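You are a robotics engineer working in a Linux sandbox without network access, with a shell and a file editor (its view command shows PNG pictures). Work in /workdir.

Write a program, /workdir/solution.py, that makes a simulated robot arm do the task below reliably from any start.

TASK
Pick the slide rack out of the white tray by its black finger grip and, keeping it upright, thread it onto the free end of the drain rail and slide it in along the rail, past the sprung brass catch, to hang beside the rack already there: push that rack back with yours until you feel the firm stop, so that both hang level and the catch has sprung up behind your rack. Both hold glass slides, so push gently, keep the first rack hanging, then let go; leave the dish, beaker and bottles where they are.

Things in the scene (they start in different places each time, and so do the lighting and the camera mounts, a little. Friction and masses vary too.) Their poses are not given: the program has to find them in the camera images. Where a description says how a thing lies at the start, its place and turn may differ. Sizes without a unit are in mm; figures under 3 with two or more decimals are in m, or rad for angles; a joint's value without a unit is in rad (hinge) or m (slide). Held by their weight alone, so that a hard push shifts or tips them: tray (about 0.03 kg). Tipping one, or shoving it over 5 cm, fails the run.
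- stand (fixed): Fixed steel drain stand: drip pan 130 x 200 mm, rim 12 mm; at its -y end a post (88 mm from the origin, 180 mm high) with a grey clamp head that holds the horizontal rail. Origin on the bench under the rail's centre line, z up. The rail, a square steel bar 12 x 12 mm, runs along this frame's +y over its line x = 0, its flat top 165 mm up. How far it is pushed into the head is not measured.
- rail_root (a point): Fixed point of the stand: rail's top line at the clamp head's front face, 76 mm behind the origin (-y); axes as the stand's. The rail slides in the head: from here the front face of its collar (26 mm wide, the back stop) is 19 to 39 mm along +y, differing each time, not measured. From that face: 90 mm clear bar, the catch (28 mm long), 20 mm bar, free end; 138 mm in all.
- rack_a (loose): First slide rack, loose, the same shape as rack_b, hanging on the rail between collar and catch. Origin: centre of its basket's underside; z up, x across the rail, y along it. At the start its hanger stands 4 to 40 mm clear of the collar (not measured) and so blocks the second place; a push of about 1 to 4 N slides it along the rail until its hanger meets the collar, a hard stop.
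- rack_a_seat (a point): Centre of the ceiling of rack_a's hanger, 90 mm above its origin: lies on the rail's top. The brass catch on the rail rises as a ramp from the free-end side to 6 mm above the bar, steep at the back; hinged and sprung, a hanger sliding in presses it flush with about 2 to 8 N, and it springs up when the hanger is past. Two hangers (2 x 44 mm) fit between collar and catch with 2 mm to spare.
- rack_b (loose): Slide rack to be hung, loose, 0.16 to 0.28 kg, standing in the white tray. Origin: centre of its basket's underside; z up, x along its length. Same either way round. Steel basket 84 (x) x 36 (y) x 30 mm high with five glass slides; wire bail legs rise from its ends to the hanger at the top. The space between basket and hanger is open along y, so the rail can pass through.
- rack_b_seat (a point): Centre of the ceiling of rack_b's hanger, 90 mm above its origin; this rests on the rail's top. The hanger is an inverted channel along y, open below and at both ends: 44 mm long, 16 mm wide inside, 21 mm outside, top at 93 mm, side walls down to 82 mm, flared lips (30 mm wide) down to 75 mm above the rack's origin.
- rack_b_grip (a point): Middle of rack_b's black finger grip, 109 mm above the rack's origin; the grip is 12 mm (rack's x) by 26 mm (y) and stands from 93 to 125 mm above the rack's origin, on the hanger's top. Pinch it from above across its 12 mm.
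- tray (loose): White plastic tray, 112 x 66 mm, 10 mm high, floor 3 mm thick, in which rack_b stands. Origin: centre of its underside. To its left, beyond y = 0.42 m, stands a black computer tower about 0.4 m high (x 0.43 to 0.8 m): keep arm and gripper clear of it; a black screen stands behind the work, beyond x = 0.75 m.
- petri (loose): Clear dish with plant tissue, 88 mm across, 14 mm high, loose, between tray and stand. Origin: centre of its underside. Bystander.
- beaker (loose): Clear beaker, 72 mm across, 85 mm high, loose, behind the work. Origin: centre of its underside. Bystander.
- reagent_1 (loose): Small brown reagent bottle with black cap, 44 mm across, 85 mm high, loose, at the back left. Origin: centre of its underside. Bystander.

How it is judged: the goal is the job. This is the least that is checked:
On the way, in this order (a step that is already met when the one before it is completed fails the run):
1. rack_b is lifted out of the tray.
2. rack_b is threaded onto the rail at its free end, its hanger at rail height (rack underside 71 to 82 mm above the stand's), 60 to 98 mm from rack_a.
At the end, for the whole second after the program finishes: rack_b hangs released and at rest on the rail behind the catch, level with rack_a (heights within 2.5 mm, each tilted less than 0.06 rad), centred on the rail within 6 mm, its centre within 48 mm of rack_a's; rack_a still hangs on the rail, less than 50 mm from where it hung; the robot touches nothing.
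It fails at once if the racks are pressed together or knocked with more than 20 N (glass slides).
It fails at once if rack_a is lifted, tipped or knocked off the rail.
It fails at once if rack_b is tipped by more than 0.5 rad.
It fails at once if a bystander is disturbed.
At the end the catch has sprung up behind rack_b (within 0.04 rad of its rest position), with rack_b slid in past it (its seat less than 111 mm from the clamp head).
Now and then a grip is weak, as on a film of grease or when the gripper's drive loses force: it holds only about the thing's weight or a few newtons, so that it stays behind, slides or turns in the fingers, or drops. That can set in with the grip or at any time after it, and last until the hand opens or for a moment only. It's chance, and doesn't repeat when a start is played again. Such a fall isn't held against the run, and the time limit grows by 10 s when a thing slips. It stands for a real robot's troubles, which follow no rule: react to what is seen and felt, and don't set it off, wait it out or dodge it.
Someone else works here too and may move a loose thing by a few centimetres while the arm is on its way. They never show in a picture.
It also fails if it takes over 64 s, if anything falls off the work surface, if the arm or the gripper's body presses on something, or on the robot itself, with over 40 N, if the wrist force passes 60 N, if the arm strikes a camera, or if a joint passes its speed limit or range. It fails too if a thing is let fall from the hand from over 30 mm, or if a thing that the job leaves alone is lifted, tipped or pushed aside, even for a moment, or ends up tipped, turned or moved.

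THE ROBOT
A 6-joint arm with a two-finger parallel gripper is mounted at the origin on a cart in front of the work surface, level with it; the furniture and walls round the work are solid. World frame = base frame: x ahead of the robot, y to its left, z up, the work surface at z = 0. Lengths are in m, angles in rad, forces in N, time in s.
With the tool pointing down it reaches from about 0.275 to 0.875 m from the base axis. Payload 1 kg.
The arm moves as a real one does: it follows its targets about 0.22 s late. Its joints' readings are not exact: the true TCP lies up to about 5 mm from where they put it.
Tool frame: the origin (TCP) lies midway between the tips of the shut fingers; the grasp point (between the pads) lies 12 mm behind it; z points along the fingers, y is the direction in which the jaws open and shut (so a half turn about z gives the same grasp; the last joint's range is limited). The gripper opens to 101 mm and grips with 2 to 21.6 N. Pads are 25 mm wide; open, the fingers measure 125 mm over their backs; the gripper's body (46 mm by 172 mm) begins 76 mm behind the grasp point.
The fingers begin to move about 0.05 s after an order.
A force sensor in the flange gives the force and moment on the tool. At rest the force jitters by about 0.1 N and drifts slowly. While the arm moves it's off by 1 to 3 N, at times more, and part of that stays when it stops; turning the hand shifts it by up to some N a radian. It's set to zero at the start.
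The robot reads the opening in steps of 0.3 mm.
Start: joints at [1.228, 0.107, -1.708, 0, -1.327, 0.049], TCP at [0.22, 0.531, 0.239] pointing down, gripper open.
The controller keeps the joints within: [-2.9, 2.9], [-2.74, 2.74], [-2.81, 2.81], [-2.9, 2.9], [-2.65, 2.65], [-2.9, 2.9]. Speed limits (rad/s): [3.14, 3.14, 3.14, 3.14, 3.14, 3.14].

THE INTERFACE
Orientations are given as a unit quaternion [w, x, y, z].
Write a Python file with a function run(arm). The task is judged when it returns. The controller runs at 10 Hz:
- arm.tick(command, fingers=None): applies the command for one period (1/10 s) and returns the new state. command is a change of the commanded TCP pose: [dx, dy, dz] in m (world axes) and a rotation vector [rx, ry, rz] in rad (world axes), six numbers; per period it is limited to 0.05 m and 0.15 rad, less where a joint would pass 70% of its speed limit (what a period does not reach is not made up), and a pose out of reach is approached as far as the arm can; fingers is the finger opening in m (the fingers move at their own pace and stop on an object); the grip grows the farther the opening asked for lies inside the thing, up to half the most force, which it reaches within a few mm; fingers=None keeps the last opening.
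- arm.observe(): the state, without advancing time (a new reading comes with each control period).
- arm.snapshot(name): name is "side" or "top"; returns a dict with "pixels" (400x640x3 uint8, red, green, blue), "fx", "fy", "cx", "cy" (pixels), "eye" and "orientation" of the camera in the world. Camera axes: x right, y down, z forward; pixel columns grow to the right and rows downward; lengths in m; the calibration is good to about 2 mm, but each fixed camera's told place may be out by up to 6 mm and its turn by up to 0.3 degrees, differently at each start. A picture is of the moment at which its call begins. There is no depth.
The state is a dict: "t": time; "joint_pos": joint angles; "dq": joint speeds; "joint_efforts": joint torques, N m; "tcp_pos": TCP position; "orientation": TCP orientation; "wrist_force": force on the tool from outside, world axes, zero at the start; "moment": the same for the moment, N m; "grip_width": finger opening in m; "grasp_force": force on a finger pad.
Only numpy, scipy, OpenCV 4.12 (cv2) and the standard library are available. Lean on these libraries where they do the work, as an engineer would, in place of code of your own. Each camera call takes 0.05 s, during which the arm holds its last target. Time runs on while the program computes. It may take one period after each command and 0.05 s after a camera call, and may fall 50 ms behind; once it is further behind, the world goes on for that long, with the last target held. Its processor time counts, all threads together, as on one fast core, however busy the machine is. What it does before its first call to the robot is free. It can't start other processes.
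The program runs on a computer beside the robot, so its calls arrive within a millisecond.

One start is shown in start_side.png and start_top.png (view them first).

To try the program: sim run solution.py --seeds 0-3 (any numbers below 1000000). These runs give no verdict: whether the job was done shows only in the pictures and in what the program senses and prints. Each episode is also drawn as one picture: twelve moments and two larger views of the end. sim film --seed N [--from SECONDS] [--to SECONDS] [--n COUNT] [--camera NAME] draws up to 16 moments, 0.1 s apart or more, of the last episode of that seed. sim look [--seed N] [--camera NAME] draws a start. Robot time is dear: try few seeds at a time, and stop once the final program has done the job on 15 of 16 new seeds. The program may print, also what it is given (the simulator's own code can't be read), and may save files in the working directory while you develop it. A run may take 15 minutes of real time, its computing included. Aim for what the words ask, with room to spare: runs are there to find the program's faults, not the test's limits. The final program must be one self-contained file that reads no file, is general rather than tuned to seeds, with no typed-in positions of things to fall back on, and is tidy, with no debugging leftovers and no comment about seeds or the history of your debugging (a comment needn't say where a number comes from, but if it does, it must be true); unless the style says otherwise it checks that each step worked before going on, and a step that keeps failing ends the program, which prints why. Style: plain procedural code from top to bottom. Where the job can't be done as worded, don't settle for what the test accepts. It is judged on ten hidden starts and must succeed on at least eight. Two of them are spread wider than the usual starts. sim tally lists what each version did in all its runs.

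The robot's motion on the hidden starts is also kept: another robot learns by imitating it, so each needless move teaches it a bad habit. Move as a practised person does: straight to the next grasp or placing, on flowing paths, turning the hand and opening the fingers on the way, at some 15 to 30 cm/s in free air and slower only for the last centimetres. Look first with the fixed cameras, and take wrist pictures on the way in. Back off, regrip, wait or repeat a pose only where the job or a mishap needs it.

View /workdir/start_side.png

View /workdir/start_top.png

```bash
cd /workdir; ls -la; sim --help; nproc; python3 -c "import cv2,scipy,numpy;print(cv2.__version__,scipy.__version__,numpy.__version__)"
```

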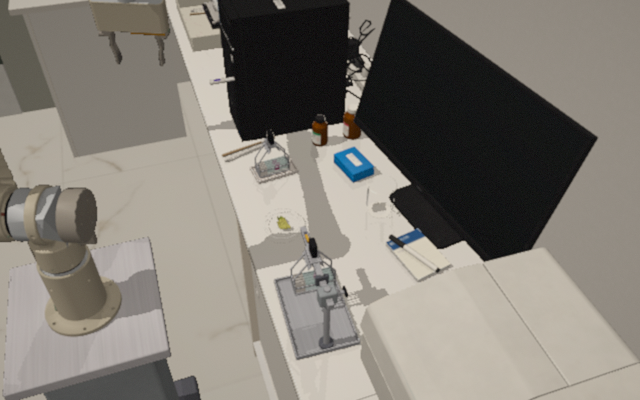

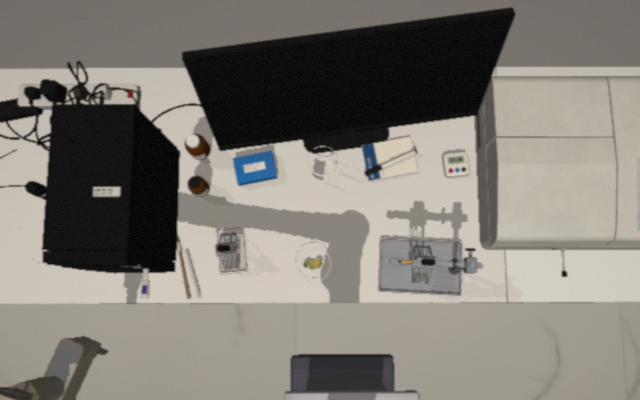

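```text
total 676
drwxr-xr-x  3 agent agent   4096 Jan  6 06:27 .
drwxr-xr-x 23 root  root    4096 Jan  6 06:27 ..
drwxr-xr-x  2 agent agent   4096 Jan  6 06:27 pics
-rw-r--r--  1 agent agent 334917 Jan  1  1970 start_side.png
-rw-r--r--  1 agent agent 340271 Jan  1  1970 start_top.png
usage: sim [-h] {run,look,film,tally} ...

positional arguments:
  {run,look,film,tally}

options:
  -h, --help            show this help message and exit
4
4.12.0 1.16.1 2.3.5
```

```bash
cd /workdir; ls pics; sim run --help; sim look --help; sim film --help; sim tally
cat > probe.py <<'E'
import numpy as np, pickle, time
def run(arm):
    d={}
    for n in ("side","top"):
        d[n]=[arm.snapshot(n) for _ in range(2)]
        print({k:v for k,v in d[n][0].items() if k!='pixels'})
    print(arm.observe())
    d['s']=arm.observe()
    import glob
    pickle.dump(d,open('probe_%d.pkl'%len(glob.glob('probe_*.pkl')),'wb'))
E
sim run probe.py --seeds 0
```

```text
usage: sim run [-h] [--seeds SEEDS] [--film] program

positional arguments:
  program

options:
  -h, --help     show this help message and exit
  --seeds SEEDS
  --film
usage: sim look [-h] [--seed SEED] [--camera CAMERA]

options:
  -h, --help       show this help message and exit
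  --seed SEED
  --camera CAMERA
usage: sim film [-h] [--seed SEED] [--from START] [--to STOP] [--n N]
                [--camera CAMERA]

options:
  -h, --help       show this help message and exit
  --seed SEED
  --from START
  --to STOP
  --n N
  --camera CAMERA
no runs yet
seed 0: ran (1.5 s)
  peaks (forces smoothed over 0.04 s; joint_speed as a share of its limit): {'wrist_N': 0.38, 'joint_speed': 0.0}
  printed:
    {'fx': 584.3645448976059, 'fy': 584.3645448976059, 'cx': 333.95011735400755, 'cy': 193.93572302943804, 'eye': array([ 0.18157394, -0.85056173,  1.00109084]), 'orientation': array([-0.39716934,  0.89516219, -0.18856527,  0.07337781])}
    {'fx': 584.6275419278533, 'fy': 584.6275419278533, 'cx': 321.97133811404336, 'cy': 206.5326693606181, 'eye': array([0.3711152 , 0.07267298, 1.41873135]), 'orientation': array([-0.05264354,  0.70607425, -0.70411113,  0.05399373])}
    {'t': 0.2, 'joint_pos': array([ 1.22801148,  0.11629636, -1.70747   ,  0.00260816, -1.3274617 ,
            0.04899897]), 'dq': array([ 0.0029392 , -0.00303632,  0.00321697,  0.00225213, -0.0003055 ,
            0.00110441]), 'joint_efforts': array([ -0.04952976, -16.30192   ,  14.37424608,  -0.58077939,
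            -0.02681859,  -0.02004389]), 'tcp_pos': array([0.21873534, 0.53138586, 0.23301752]), 'orientation': array([ 0.00185624,  0.83138299,  0.55567752, -0.00462196]), 'wrist_force': array([-0.91740972,  0.19338651, -0.25084149]), 'moment': array([0.01125138, 0.02113893, 0.01036533]), 'grasp_force': 0.0, 'grip_width': 0.100763}
1 run
```

```bash
cd /workdir; ls . pics; sim tally; cat > crop.py <<'E'
import pickle,cv2,sys,numpy as np
d=pickle.load(open('probe_0.pkl','rb'))
a=d['top'][0]['pixels'].astype(float);b=d['top'][1]['pixels']
print((a-b).std())
def cr(n,x,y,w,h,s): return cv2.resize(d[n][0]['pixels'][y:y+h,x:x+w,::-1],None,fx=s,fy=s,interpolation=cv2.INTER_CUBIC)
cv2.imwrite('c1.png',cr('top',190,200,310,120,5))
cv2.imwrite('c2.png',cr('side',220,110,170,260,5))
E
python3 crop.py
```

View /workdir/c1.png

View /workdir/c2.png

```text
.:
pics
probe.py
probe_0.pkl
start_side.png
start_top.png

pics:
version 1, probe.py: 1 runs, on seeds 0; peak wrist force 0 N, highest fall 0 mm, largest shift of a thing to be left alone 0 mm
The program as it stands hasn't run.
2.3739134024055515
```

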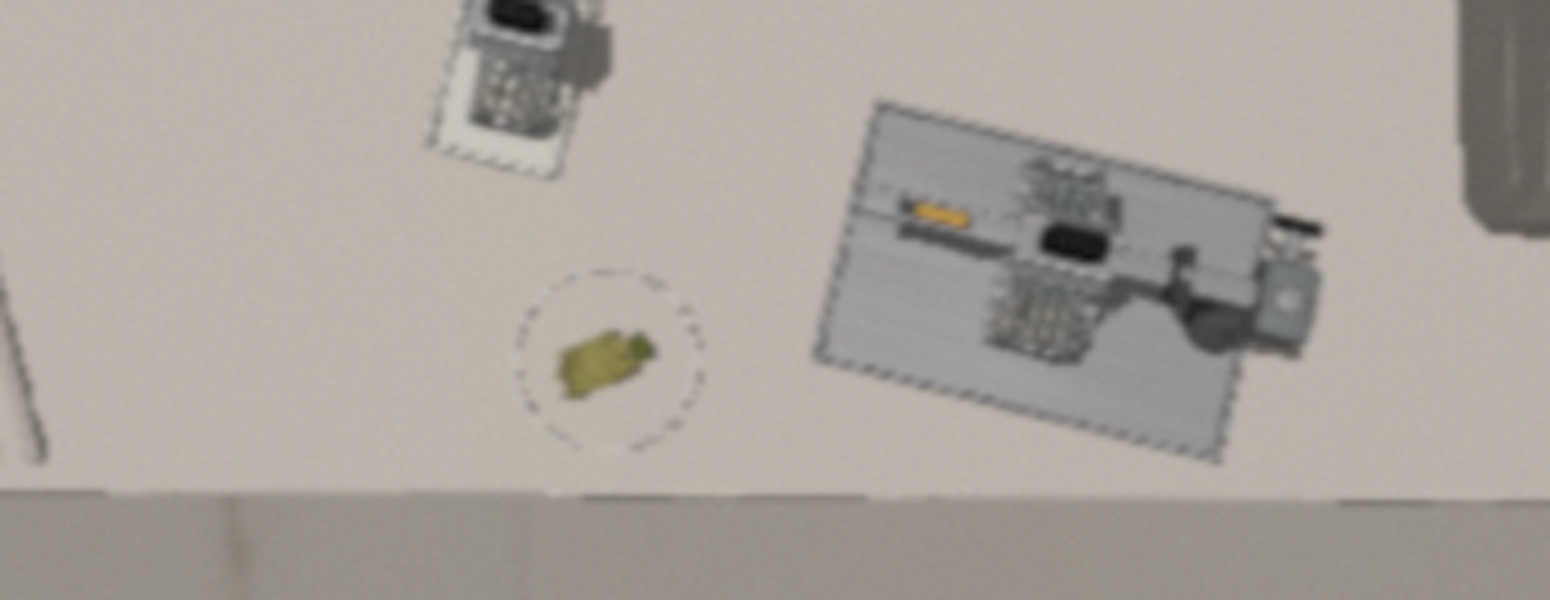

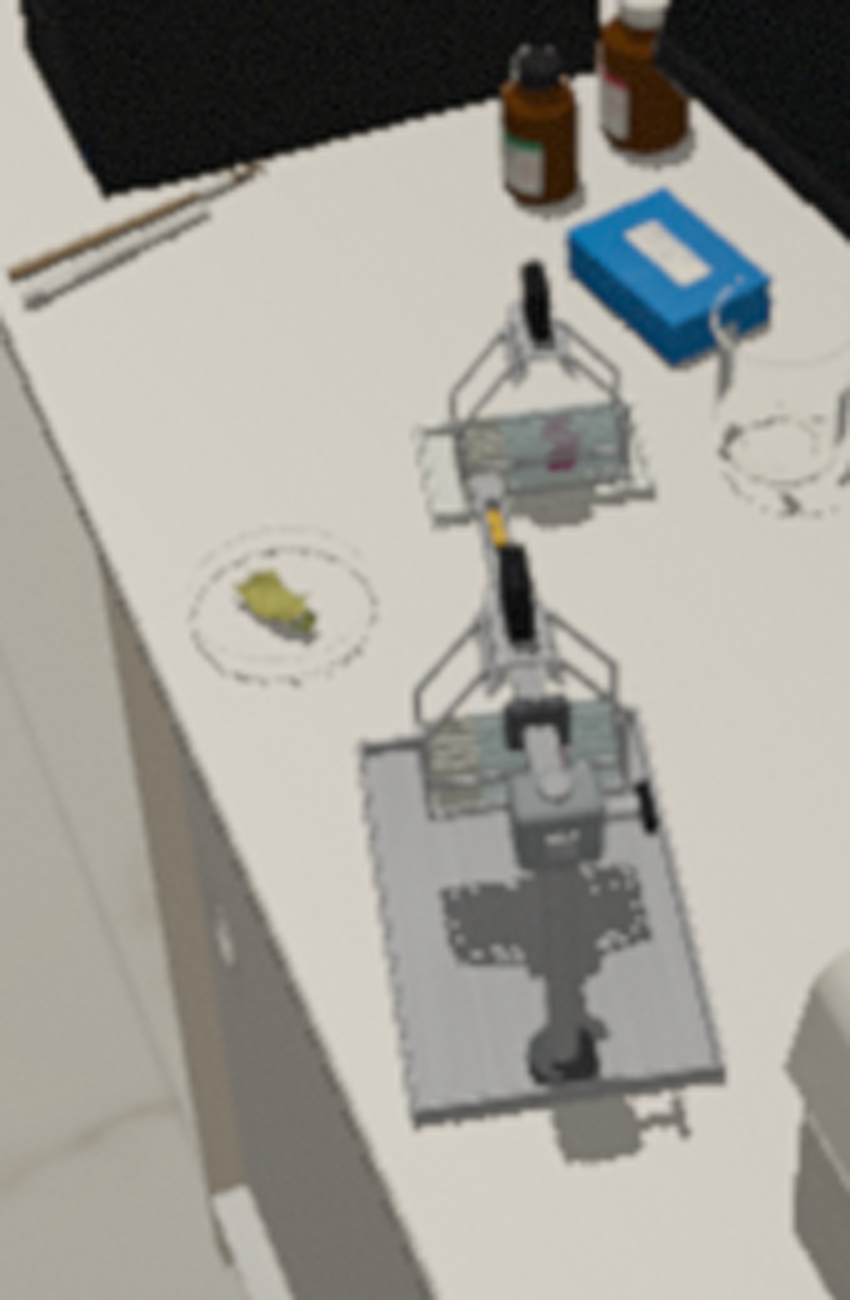

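```bash
cd /workdir; sim run probe.py --seeds 1-7 | grep -A1 -E "fx|seed" | cut -c1-230 | grep -v "'t'"; ls; cat > crop.py <<'E'
import pickle,cv2,sys,numpy as np
T=[];S=[]
for i in range(8):
    d=pickle.load(open(f'probe_{i}.pkl','rb'))
    T.append(cv2.resize(d['top'][0]['pixels'][130:330,150:530,::-1],None,fx=2,fy=2,interpolation=cv2.INTER_CUBIC))
    S.append(cv2.resize(d['side'][0]['pixels'][80:400,190:420,::-1],None,fx=2,fy=2,interpolation=cv2.INTER_CUBIC))
cv2.imwrite('c1.png',np.vstack([np.hstack(T[i:i+2]) for i in range(0,8,2)]))
cv2.imwrite('c2.png',np.vstack([np.hstack(S[i:i+4]) for i in range(0,8,4)]))
E
python3 crop.py
```

View /workdir/c1.png

View /workdir/c2.png

```text
seed 1: ran (1.5 s)
  peaks (forces smoothed over 0.04 s; joint_speed as a share of its limit): {'wrist_N': 0.38, 'joint_speed': 0.0}
--
    {'fx': 584.3645448976059, 'fy': 584.3645448976059, 'cx': 333.95011735400755, 'cy': 193.93572302943804, 'eye': array([ 0.19915624, -0.84557012,  1.02429341]), 'orientation': array([-0.38250022,  0.90357146, -0.17927498,  0.0715
    {'fx': 584.6275419278533, 'fy': 584.6275419278533, 'cx': 321.97133811404336, 'cy': 206.5326693606181, 'eye': array([0.37089143, 0.06198238, 1.4142476 ]), 'orientation': array([ 0.04274773, -0.69899048,  0.71233063, -0.04658339
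--
seed 2: ran (1.5 s)
  peaks (forces smoothed over 0.04 s; joint_speed as a share of its limit): {'wrist_N': 0.38, 'joint_speed': 0.0}
--
    {'fx': 584.3645448976059, 'fy': 584.3645448976059, 'cx': 333.95011735400755, 'cy': 193.93572302943804, 'eye': array([ 0.20423531, -0.85062278,  1.01938048]), 'orientation': array([-0.40182534,  0.89496756, -0.17947305,  0.0732
    {'fx': 584.6275419278533, 'fy': 584.6275419278533, 'cx': 321.97133811404336, 'cy': 206.5326693606181, 'eye': array([0.35716335, 0.05445782, 1.44311657]), 'orientation': array([ 0.05361595, -0.69465334,  0.71559174, -0.0501051 
--
seed 3: ran (1.5 s)
  peaks (forces smoothed over 0.04 s; joint_speed as a share of its limit): {'wrist_N': 0.38, 'joint_speed': 0.0}
--
    {'fx': 584.3645448976059, 'fy': 584.3645448976059, 'cx': 333.95011735400755, 'cy': 193.93572302943804, 'eye': array([ 0.18118793, -0.8530795 ,  1.01607699]), 'orientation': array([-0.3931578 ,  0.90023554, -0.16641321,  0.0854
    {'fx': 584.6275419278533, 'fy': 584.6275419278533, 'cx': 321.97133811404336, 'cy': 206.5326693606181, 'eye': array([0.37241366, 0.05403169, 1.43803347]), 'orientation': array([ 0.04847662, -0.701032  ,  0.70999254, -0.04598626
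--
seed 4: ran (1.5 s)
  peaks (forces smoothed over 0.04 s; joint_speed as a share of its limit): {'wrist_N': 0.38, 'joint_speed': 0.0}
--
    {'fx': 584.3645448976059, 'fy': 584.3645448976059, 'cx': 333.95011735400755, 'cy': 193.93572302943804, 'eye': array([ 0.18817337, -0.84429973,  1.0248555 ]), 'orientation': array([-0.39018777,  0.90014694, -0.17443016,  0.0840
    {'fx': 584.6275419278533, 'fy': 584.6275419278533, 'cx': 321.97133811404336, 'cy': 206.5326693606181, 'eye': array([0.3730815 , 0.06018911, 1.41084534]), 'orientation': array([ 0.05170754, -0.6935385 ,  0.71635104, -0.05631931
--
seed 5: ran (1.5 s)
  peaks (forces smoothed over 0.04 s; joint_speed as a share of its limit): {'wrist_N': 0.38, 'joint_speed': 0.0}
--
    {'fx': 584.3645448976059, 'fy': 584.3645448976059, 'cx': 333.95011735400755, 'cy': 193.93572302943804, 'eye': array([ 0.21011207, -0.85576412,  1.01017363]), 'orientation': array([-0.40043686,  0.89820791, -0.16864292,  0.0665
    {'fx': 584.6275419278533, 'fy': 584.6275419278533, 'cx': 321.97133811404336, 'cy': 206.5326693606181, 'eye': array([0.34750063, 0.06037364, 1.44085354]), 'orientation': array([ 0.05505209, -0.69793688,  0.71176904, -0.05690529
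--
seed 6: ran (1.5 s)
  peaks (forces smoothed over 0.04 s; joint_speed as a share of its limit): {'wrist_N': 0.38, 'joint_speed': 0.0}
--
    {'fx': 584.3645448976059, 'fy': 584.3645448976059, 'cx': 333.95011735400755, 'cy': 193.93572302943804, 'eye': array([ 0.1844218 , -0.85562224,  1.02531038]), 'orientation': array([-0.39618423,  0.89859964, -0.17139946,  0.0786
    {'fx': 584.6275419278533, 'fy': 584.6275419278533, 'cx': 321.97133811404336, 'cy': 206.5326693606181, 'eye': array([0.35528068, 0.04164998, 1.44175168]), 'orientation': array([-0.0517918 ,  0.71356164, -0.69691449,  0.04957409
--
seed 7: ran (1.5 s)
  peaks (forces smoothed over 0.04 s; joint_speed as a share of its limit): {'wrist_N': 0.38, 'joint_speed': 0.0}
--
    {'fx': 584.3645448976059, 'fy': 584.3645448976059, 'cx': 333.95011735400755, 'cy': 193.93572302943804, 'eye': array([ 0.18337364, -0.86957752,  0.99534818]), 'orientation': array([-0.40358612,  0.89668654, -0.16225496,  0.0821
    {'fx': 584.6275419278533, 'fy': 584.6275419278533, 'cx': 321.97133811404336, 'cy': 206.5326693606181, 'eye': array([0.3722114 , 0.070908  , 1.41096877]), 'orientation': array([ 0.03803105, -0.70051639,  0.71036986, -0.05661355
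c1.png
c2.png
crop.py
pics
probe.py
probe_0.pkl
probe_1.pkl
probe_2.pkl
probe_3.pkl
probe_4.pkl
probe_5.pkl
probe_6.pkl
probe_7.pkl
start_side.png
start_top.png
```

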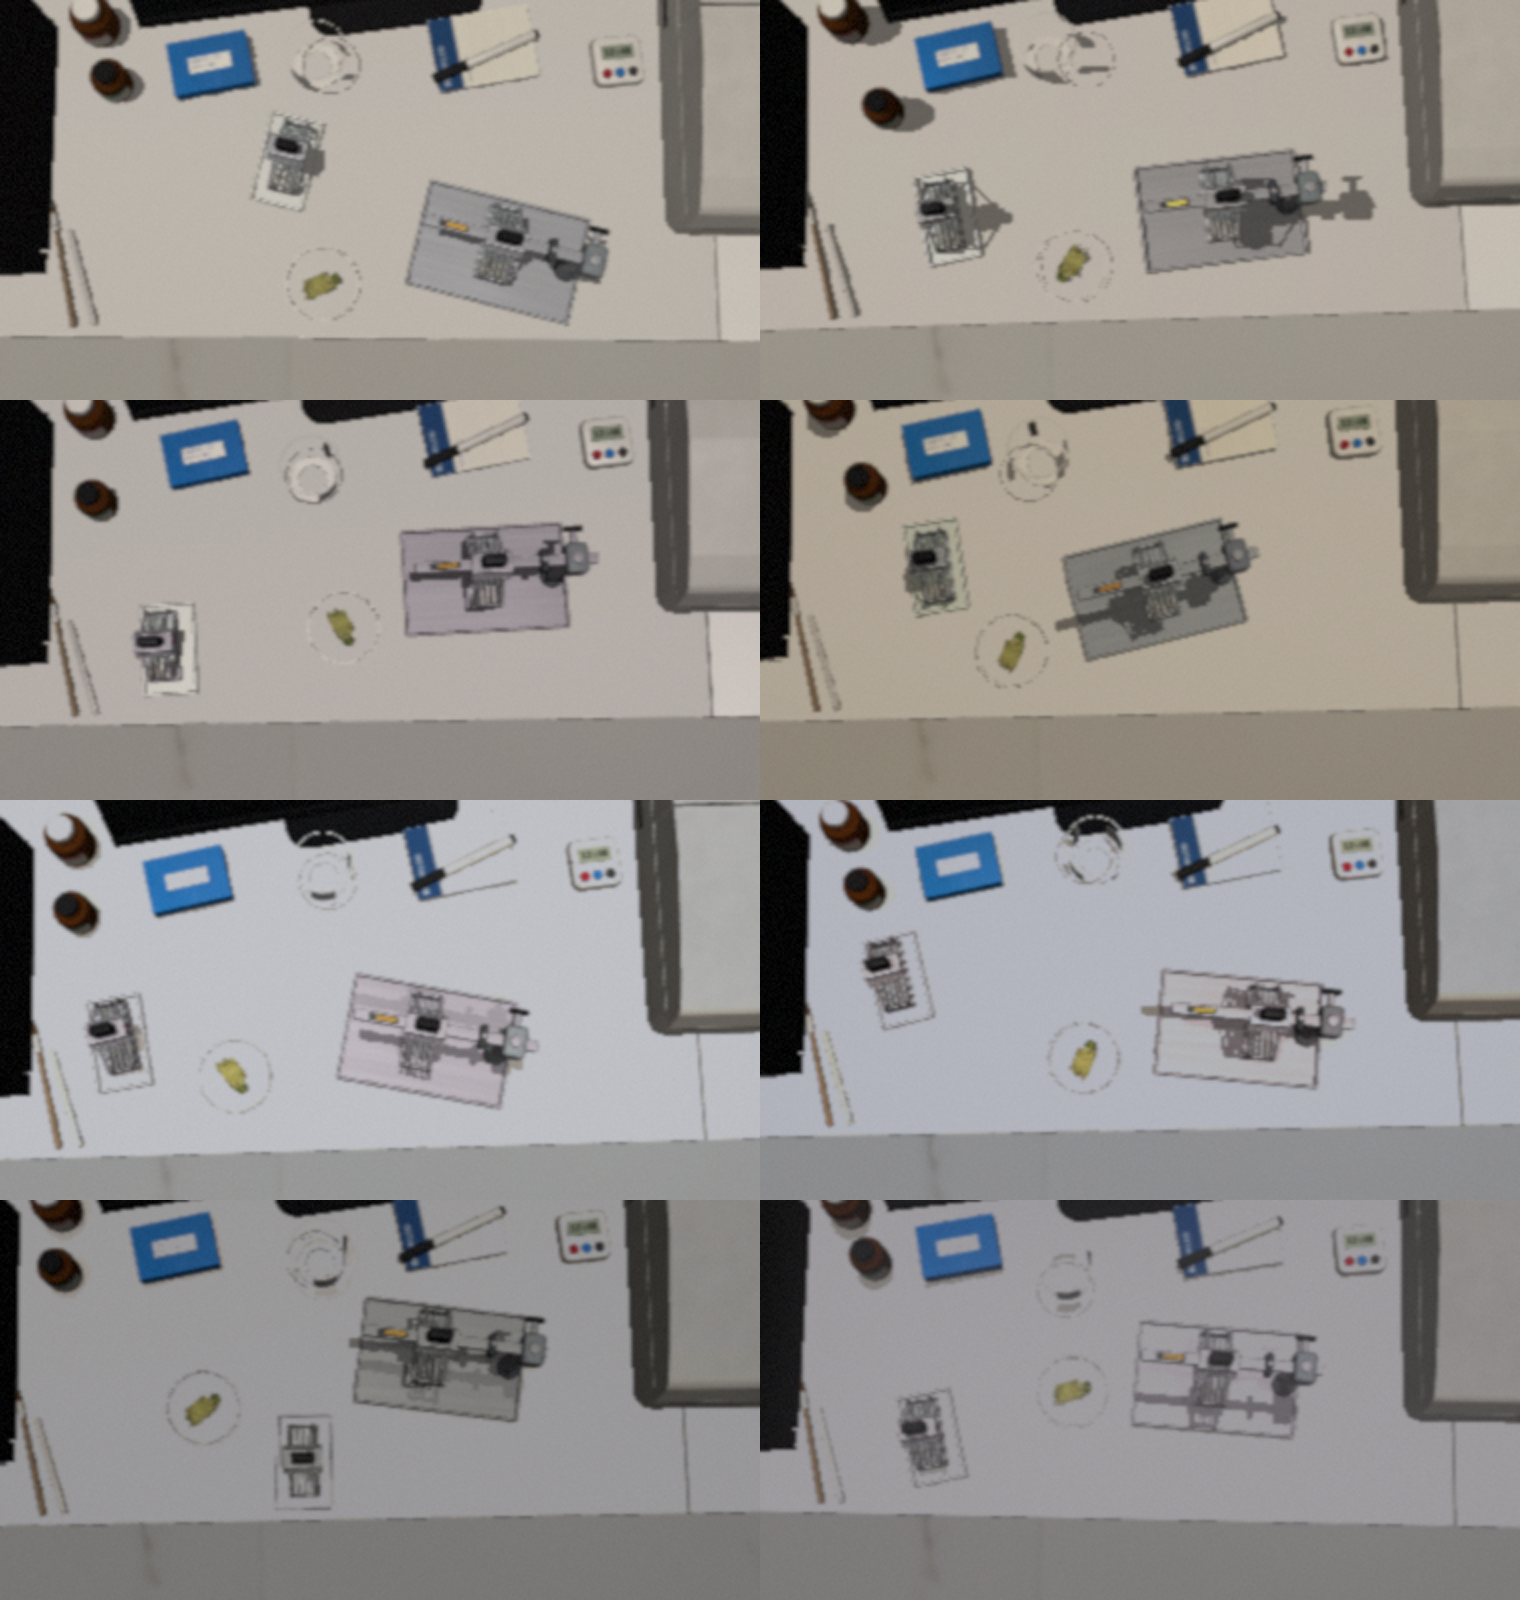

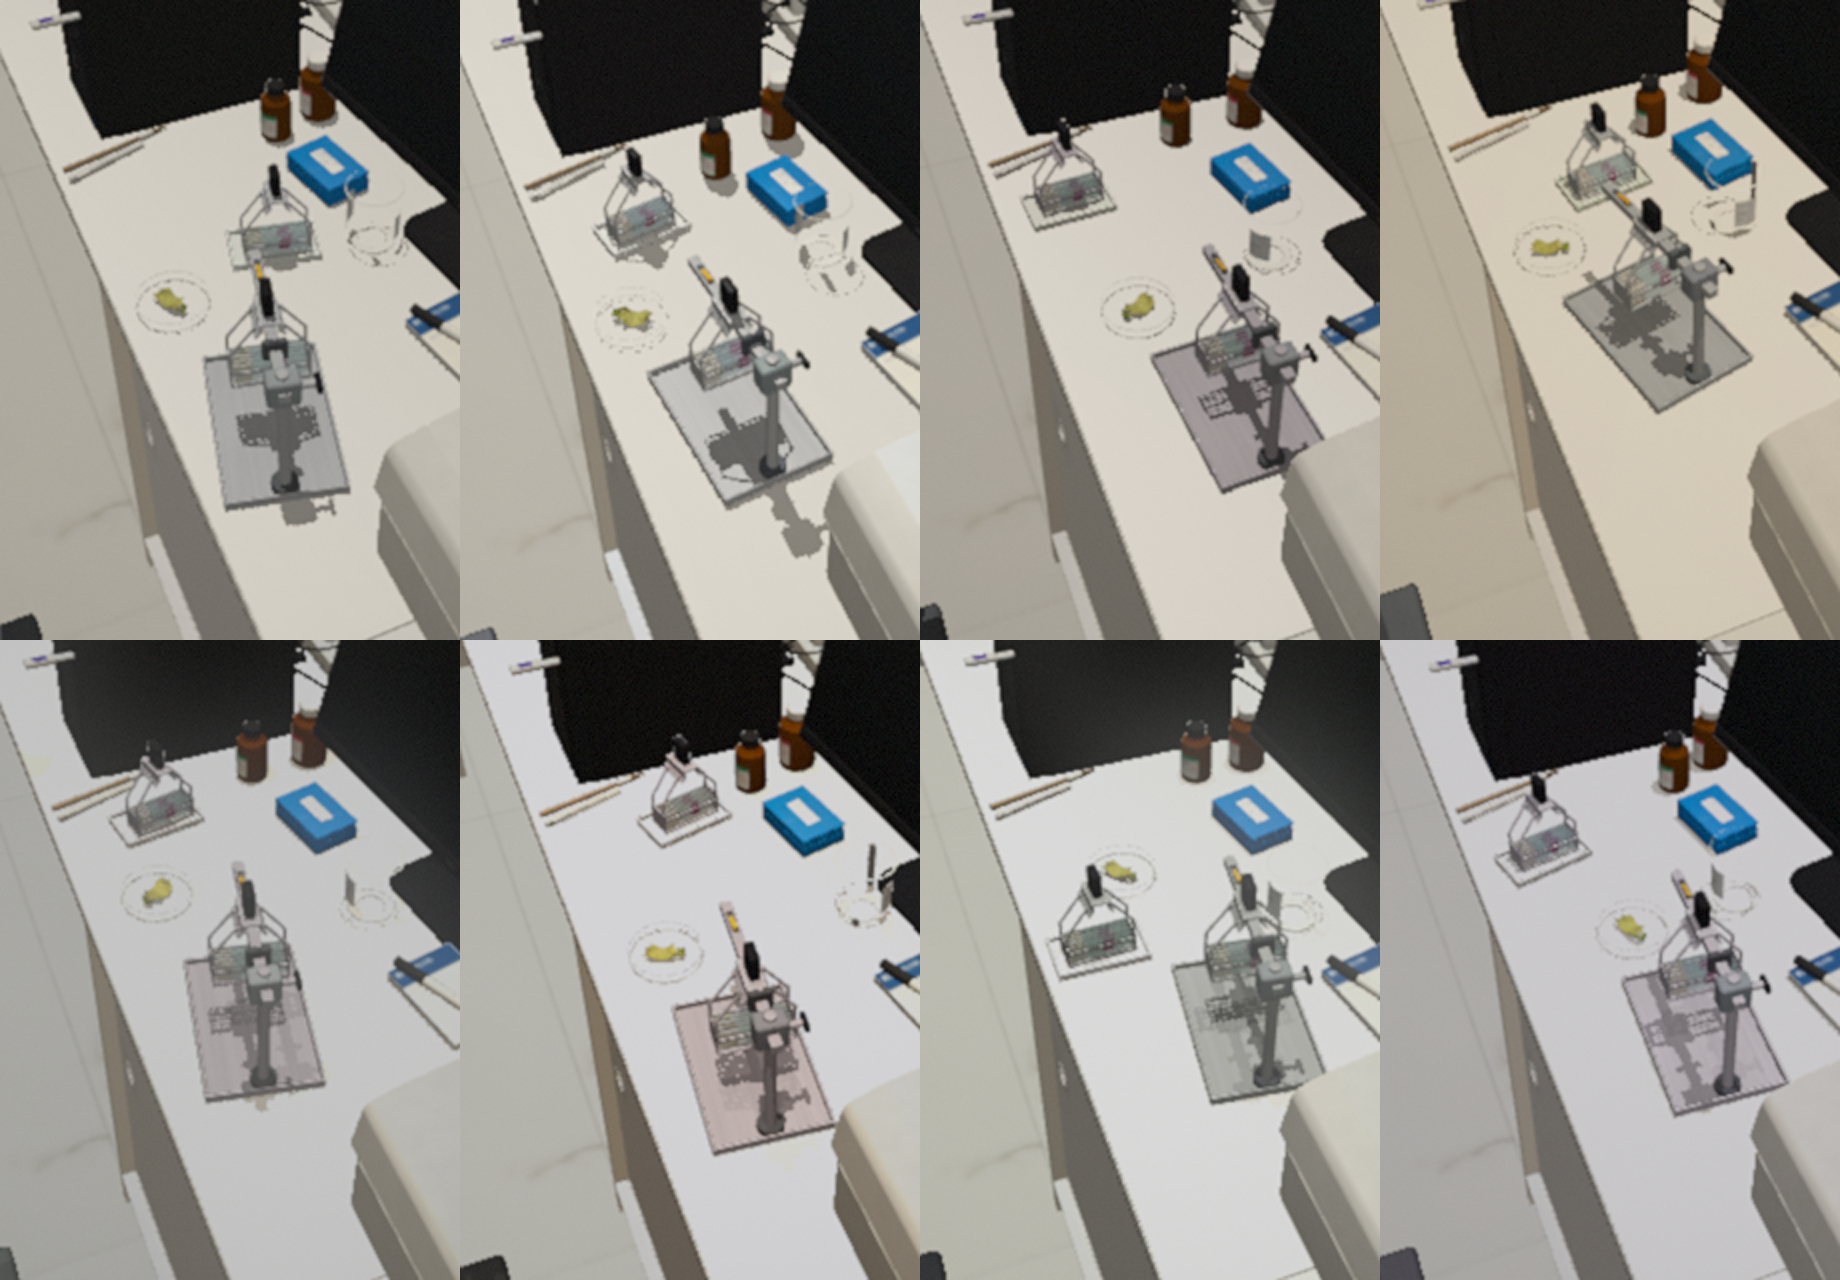

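```bash
cd /workdir; cat > lib.py <<'E'
import pickle,cv2,numpy as np
from scipy.spatial.transform import Rotation as Rot
def R(q): return Rot.from_quat(q,scalar_first=True).as_matrix()
def proj(c,P):
    p=(np.asarray(P,float)-c['eye'])@R(c['orientation'])
    return np.stack([c['fx']*p[...,0]/p[...,2]+c['cx'],c['fy']*p[...,1]/p[...,2]+c['cy']],-1)
def back(c,uv,z):
    d=R(c['orientation'])@[(uv[0]-c['cx'])/c['fx'],(uv[1]-c['cy'])/c['fy'],1]
    return c['eye']+d*(z-c['eye'][2])/d[2]
def zoom(c,P,r=40,s=8,segs=None):
    u,v=np.round(proj(c,P)).astype(int)
    im=cv2.copyMakeBorder(c['pixels'],200,200,200,200,0)[v-r+200:v+r+200,u-r+200:u+r+200,::-1]
    im=cv2.resize(im,None,fx=s,fy=s,interpolation=cv2.INTER_CUBIC)
    if segs is not None:
        for a in proj(c,segs):
            a=((a-[u-r,v-r]+.5)*s-.5)*16
            cv2.line(im,tuple(a[0].astype(int).tolist()),tuple(a[1].astype(int).tolist()),(0,0,255),1,cv2.LINE_AA,4)
    return im
E
cat > z.py <<'E'
from lib import *
g={0:(288,146,509,237,455,226),1:(932-760,208,1227-760,196,1177-760,203),6:(303,1458-1200,440,1335-1200,396,1333-1200),5:(877-760,963-800,1272-760,1014-800,1203-760,1010-800)}
T=[];S=[]
for i,p in g.items():
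    d=pickle.load(open(f'probe_{i}.pkl','rb'))
    px=np.array(p).reshape(3,2)/2+[150,130]-.25
    P=[back(d['top'][0],px[k],z) for k,z in enumerate([.115,.187,.168])]
    print(i,np.round(P,4))
    T.append(zoom(d['top'][0],P[0]-[0,0,.05],30,8));S.append(zoom(d['side'][0],P[0]-[0,0,.055],30,8))
cv2.imwrite('c1.png',np.vstack([np.hstack(T),np.hstack(S)]))
E
python3 z.py
```

View /workdir/c1.png

```text
0 [[ 0.5779  0.1342  0.115 ]
 [ 0.47   -0.1032  0.187 ]
 [ 0.4832 -0.0482  0.168 ]]
1 [[ 0.4968  0.2568  0.115 ]
 [ 0.4927 -0.0729  0.187 ]
 [ 0.4887 -0.0198  0.168 ]]
6 [[ 0.4308  0.083   0.115 ]
 [ 0.5556 -0.0644  0.187 ]
 [ 0.5612 -0.019   0.168 ]]
5 [[ 0.5535  0.3157  0.115 ]
 [ 0.4784 -0.1241  0.187 ]
 [ 0.4863 -0.0516  0.168 ]]
```

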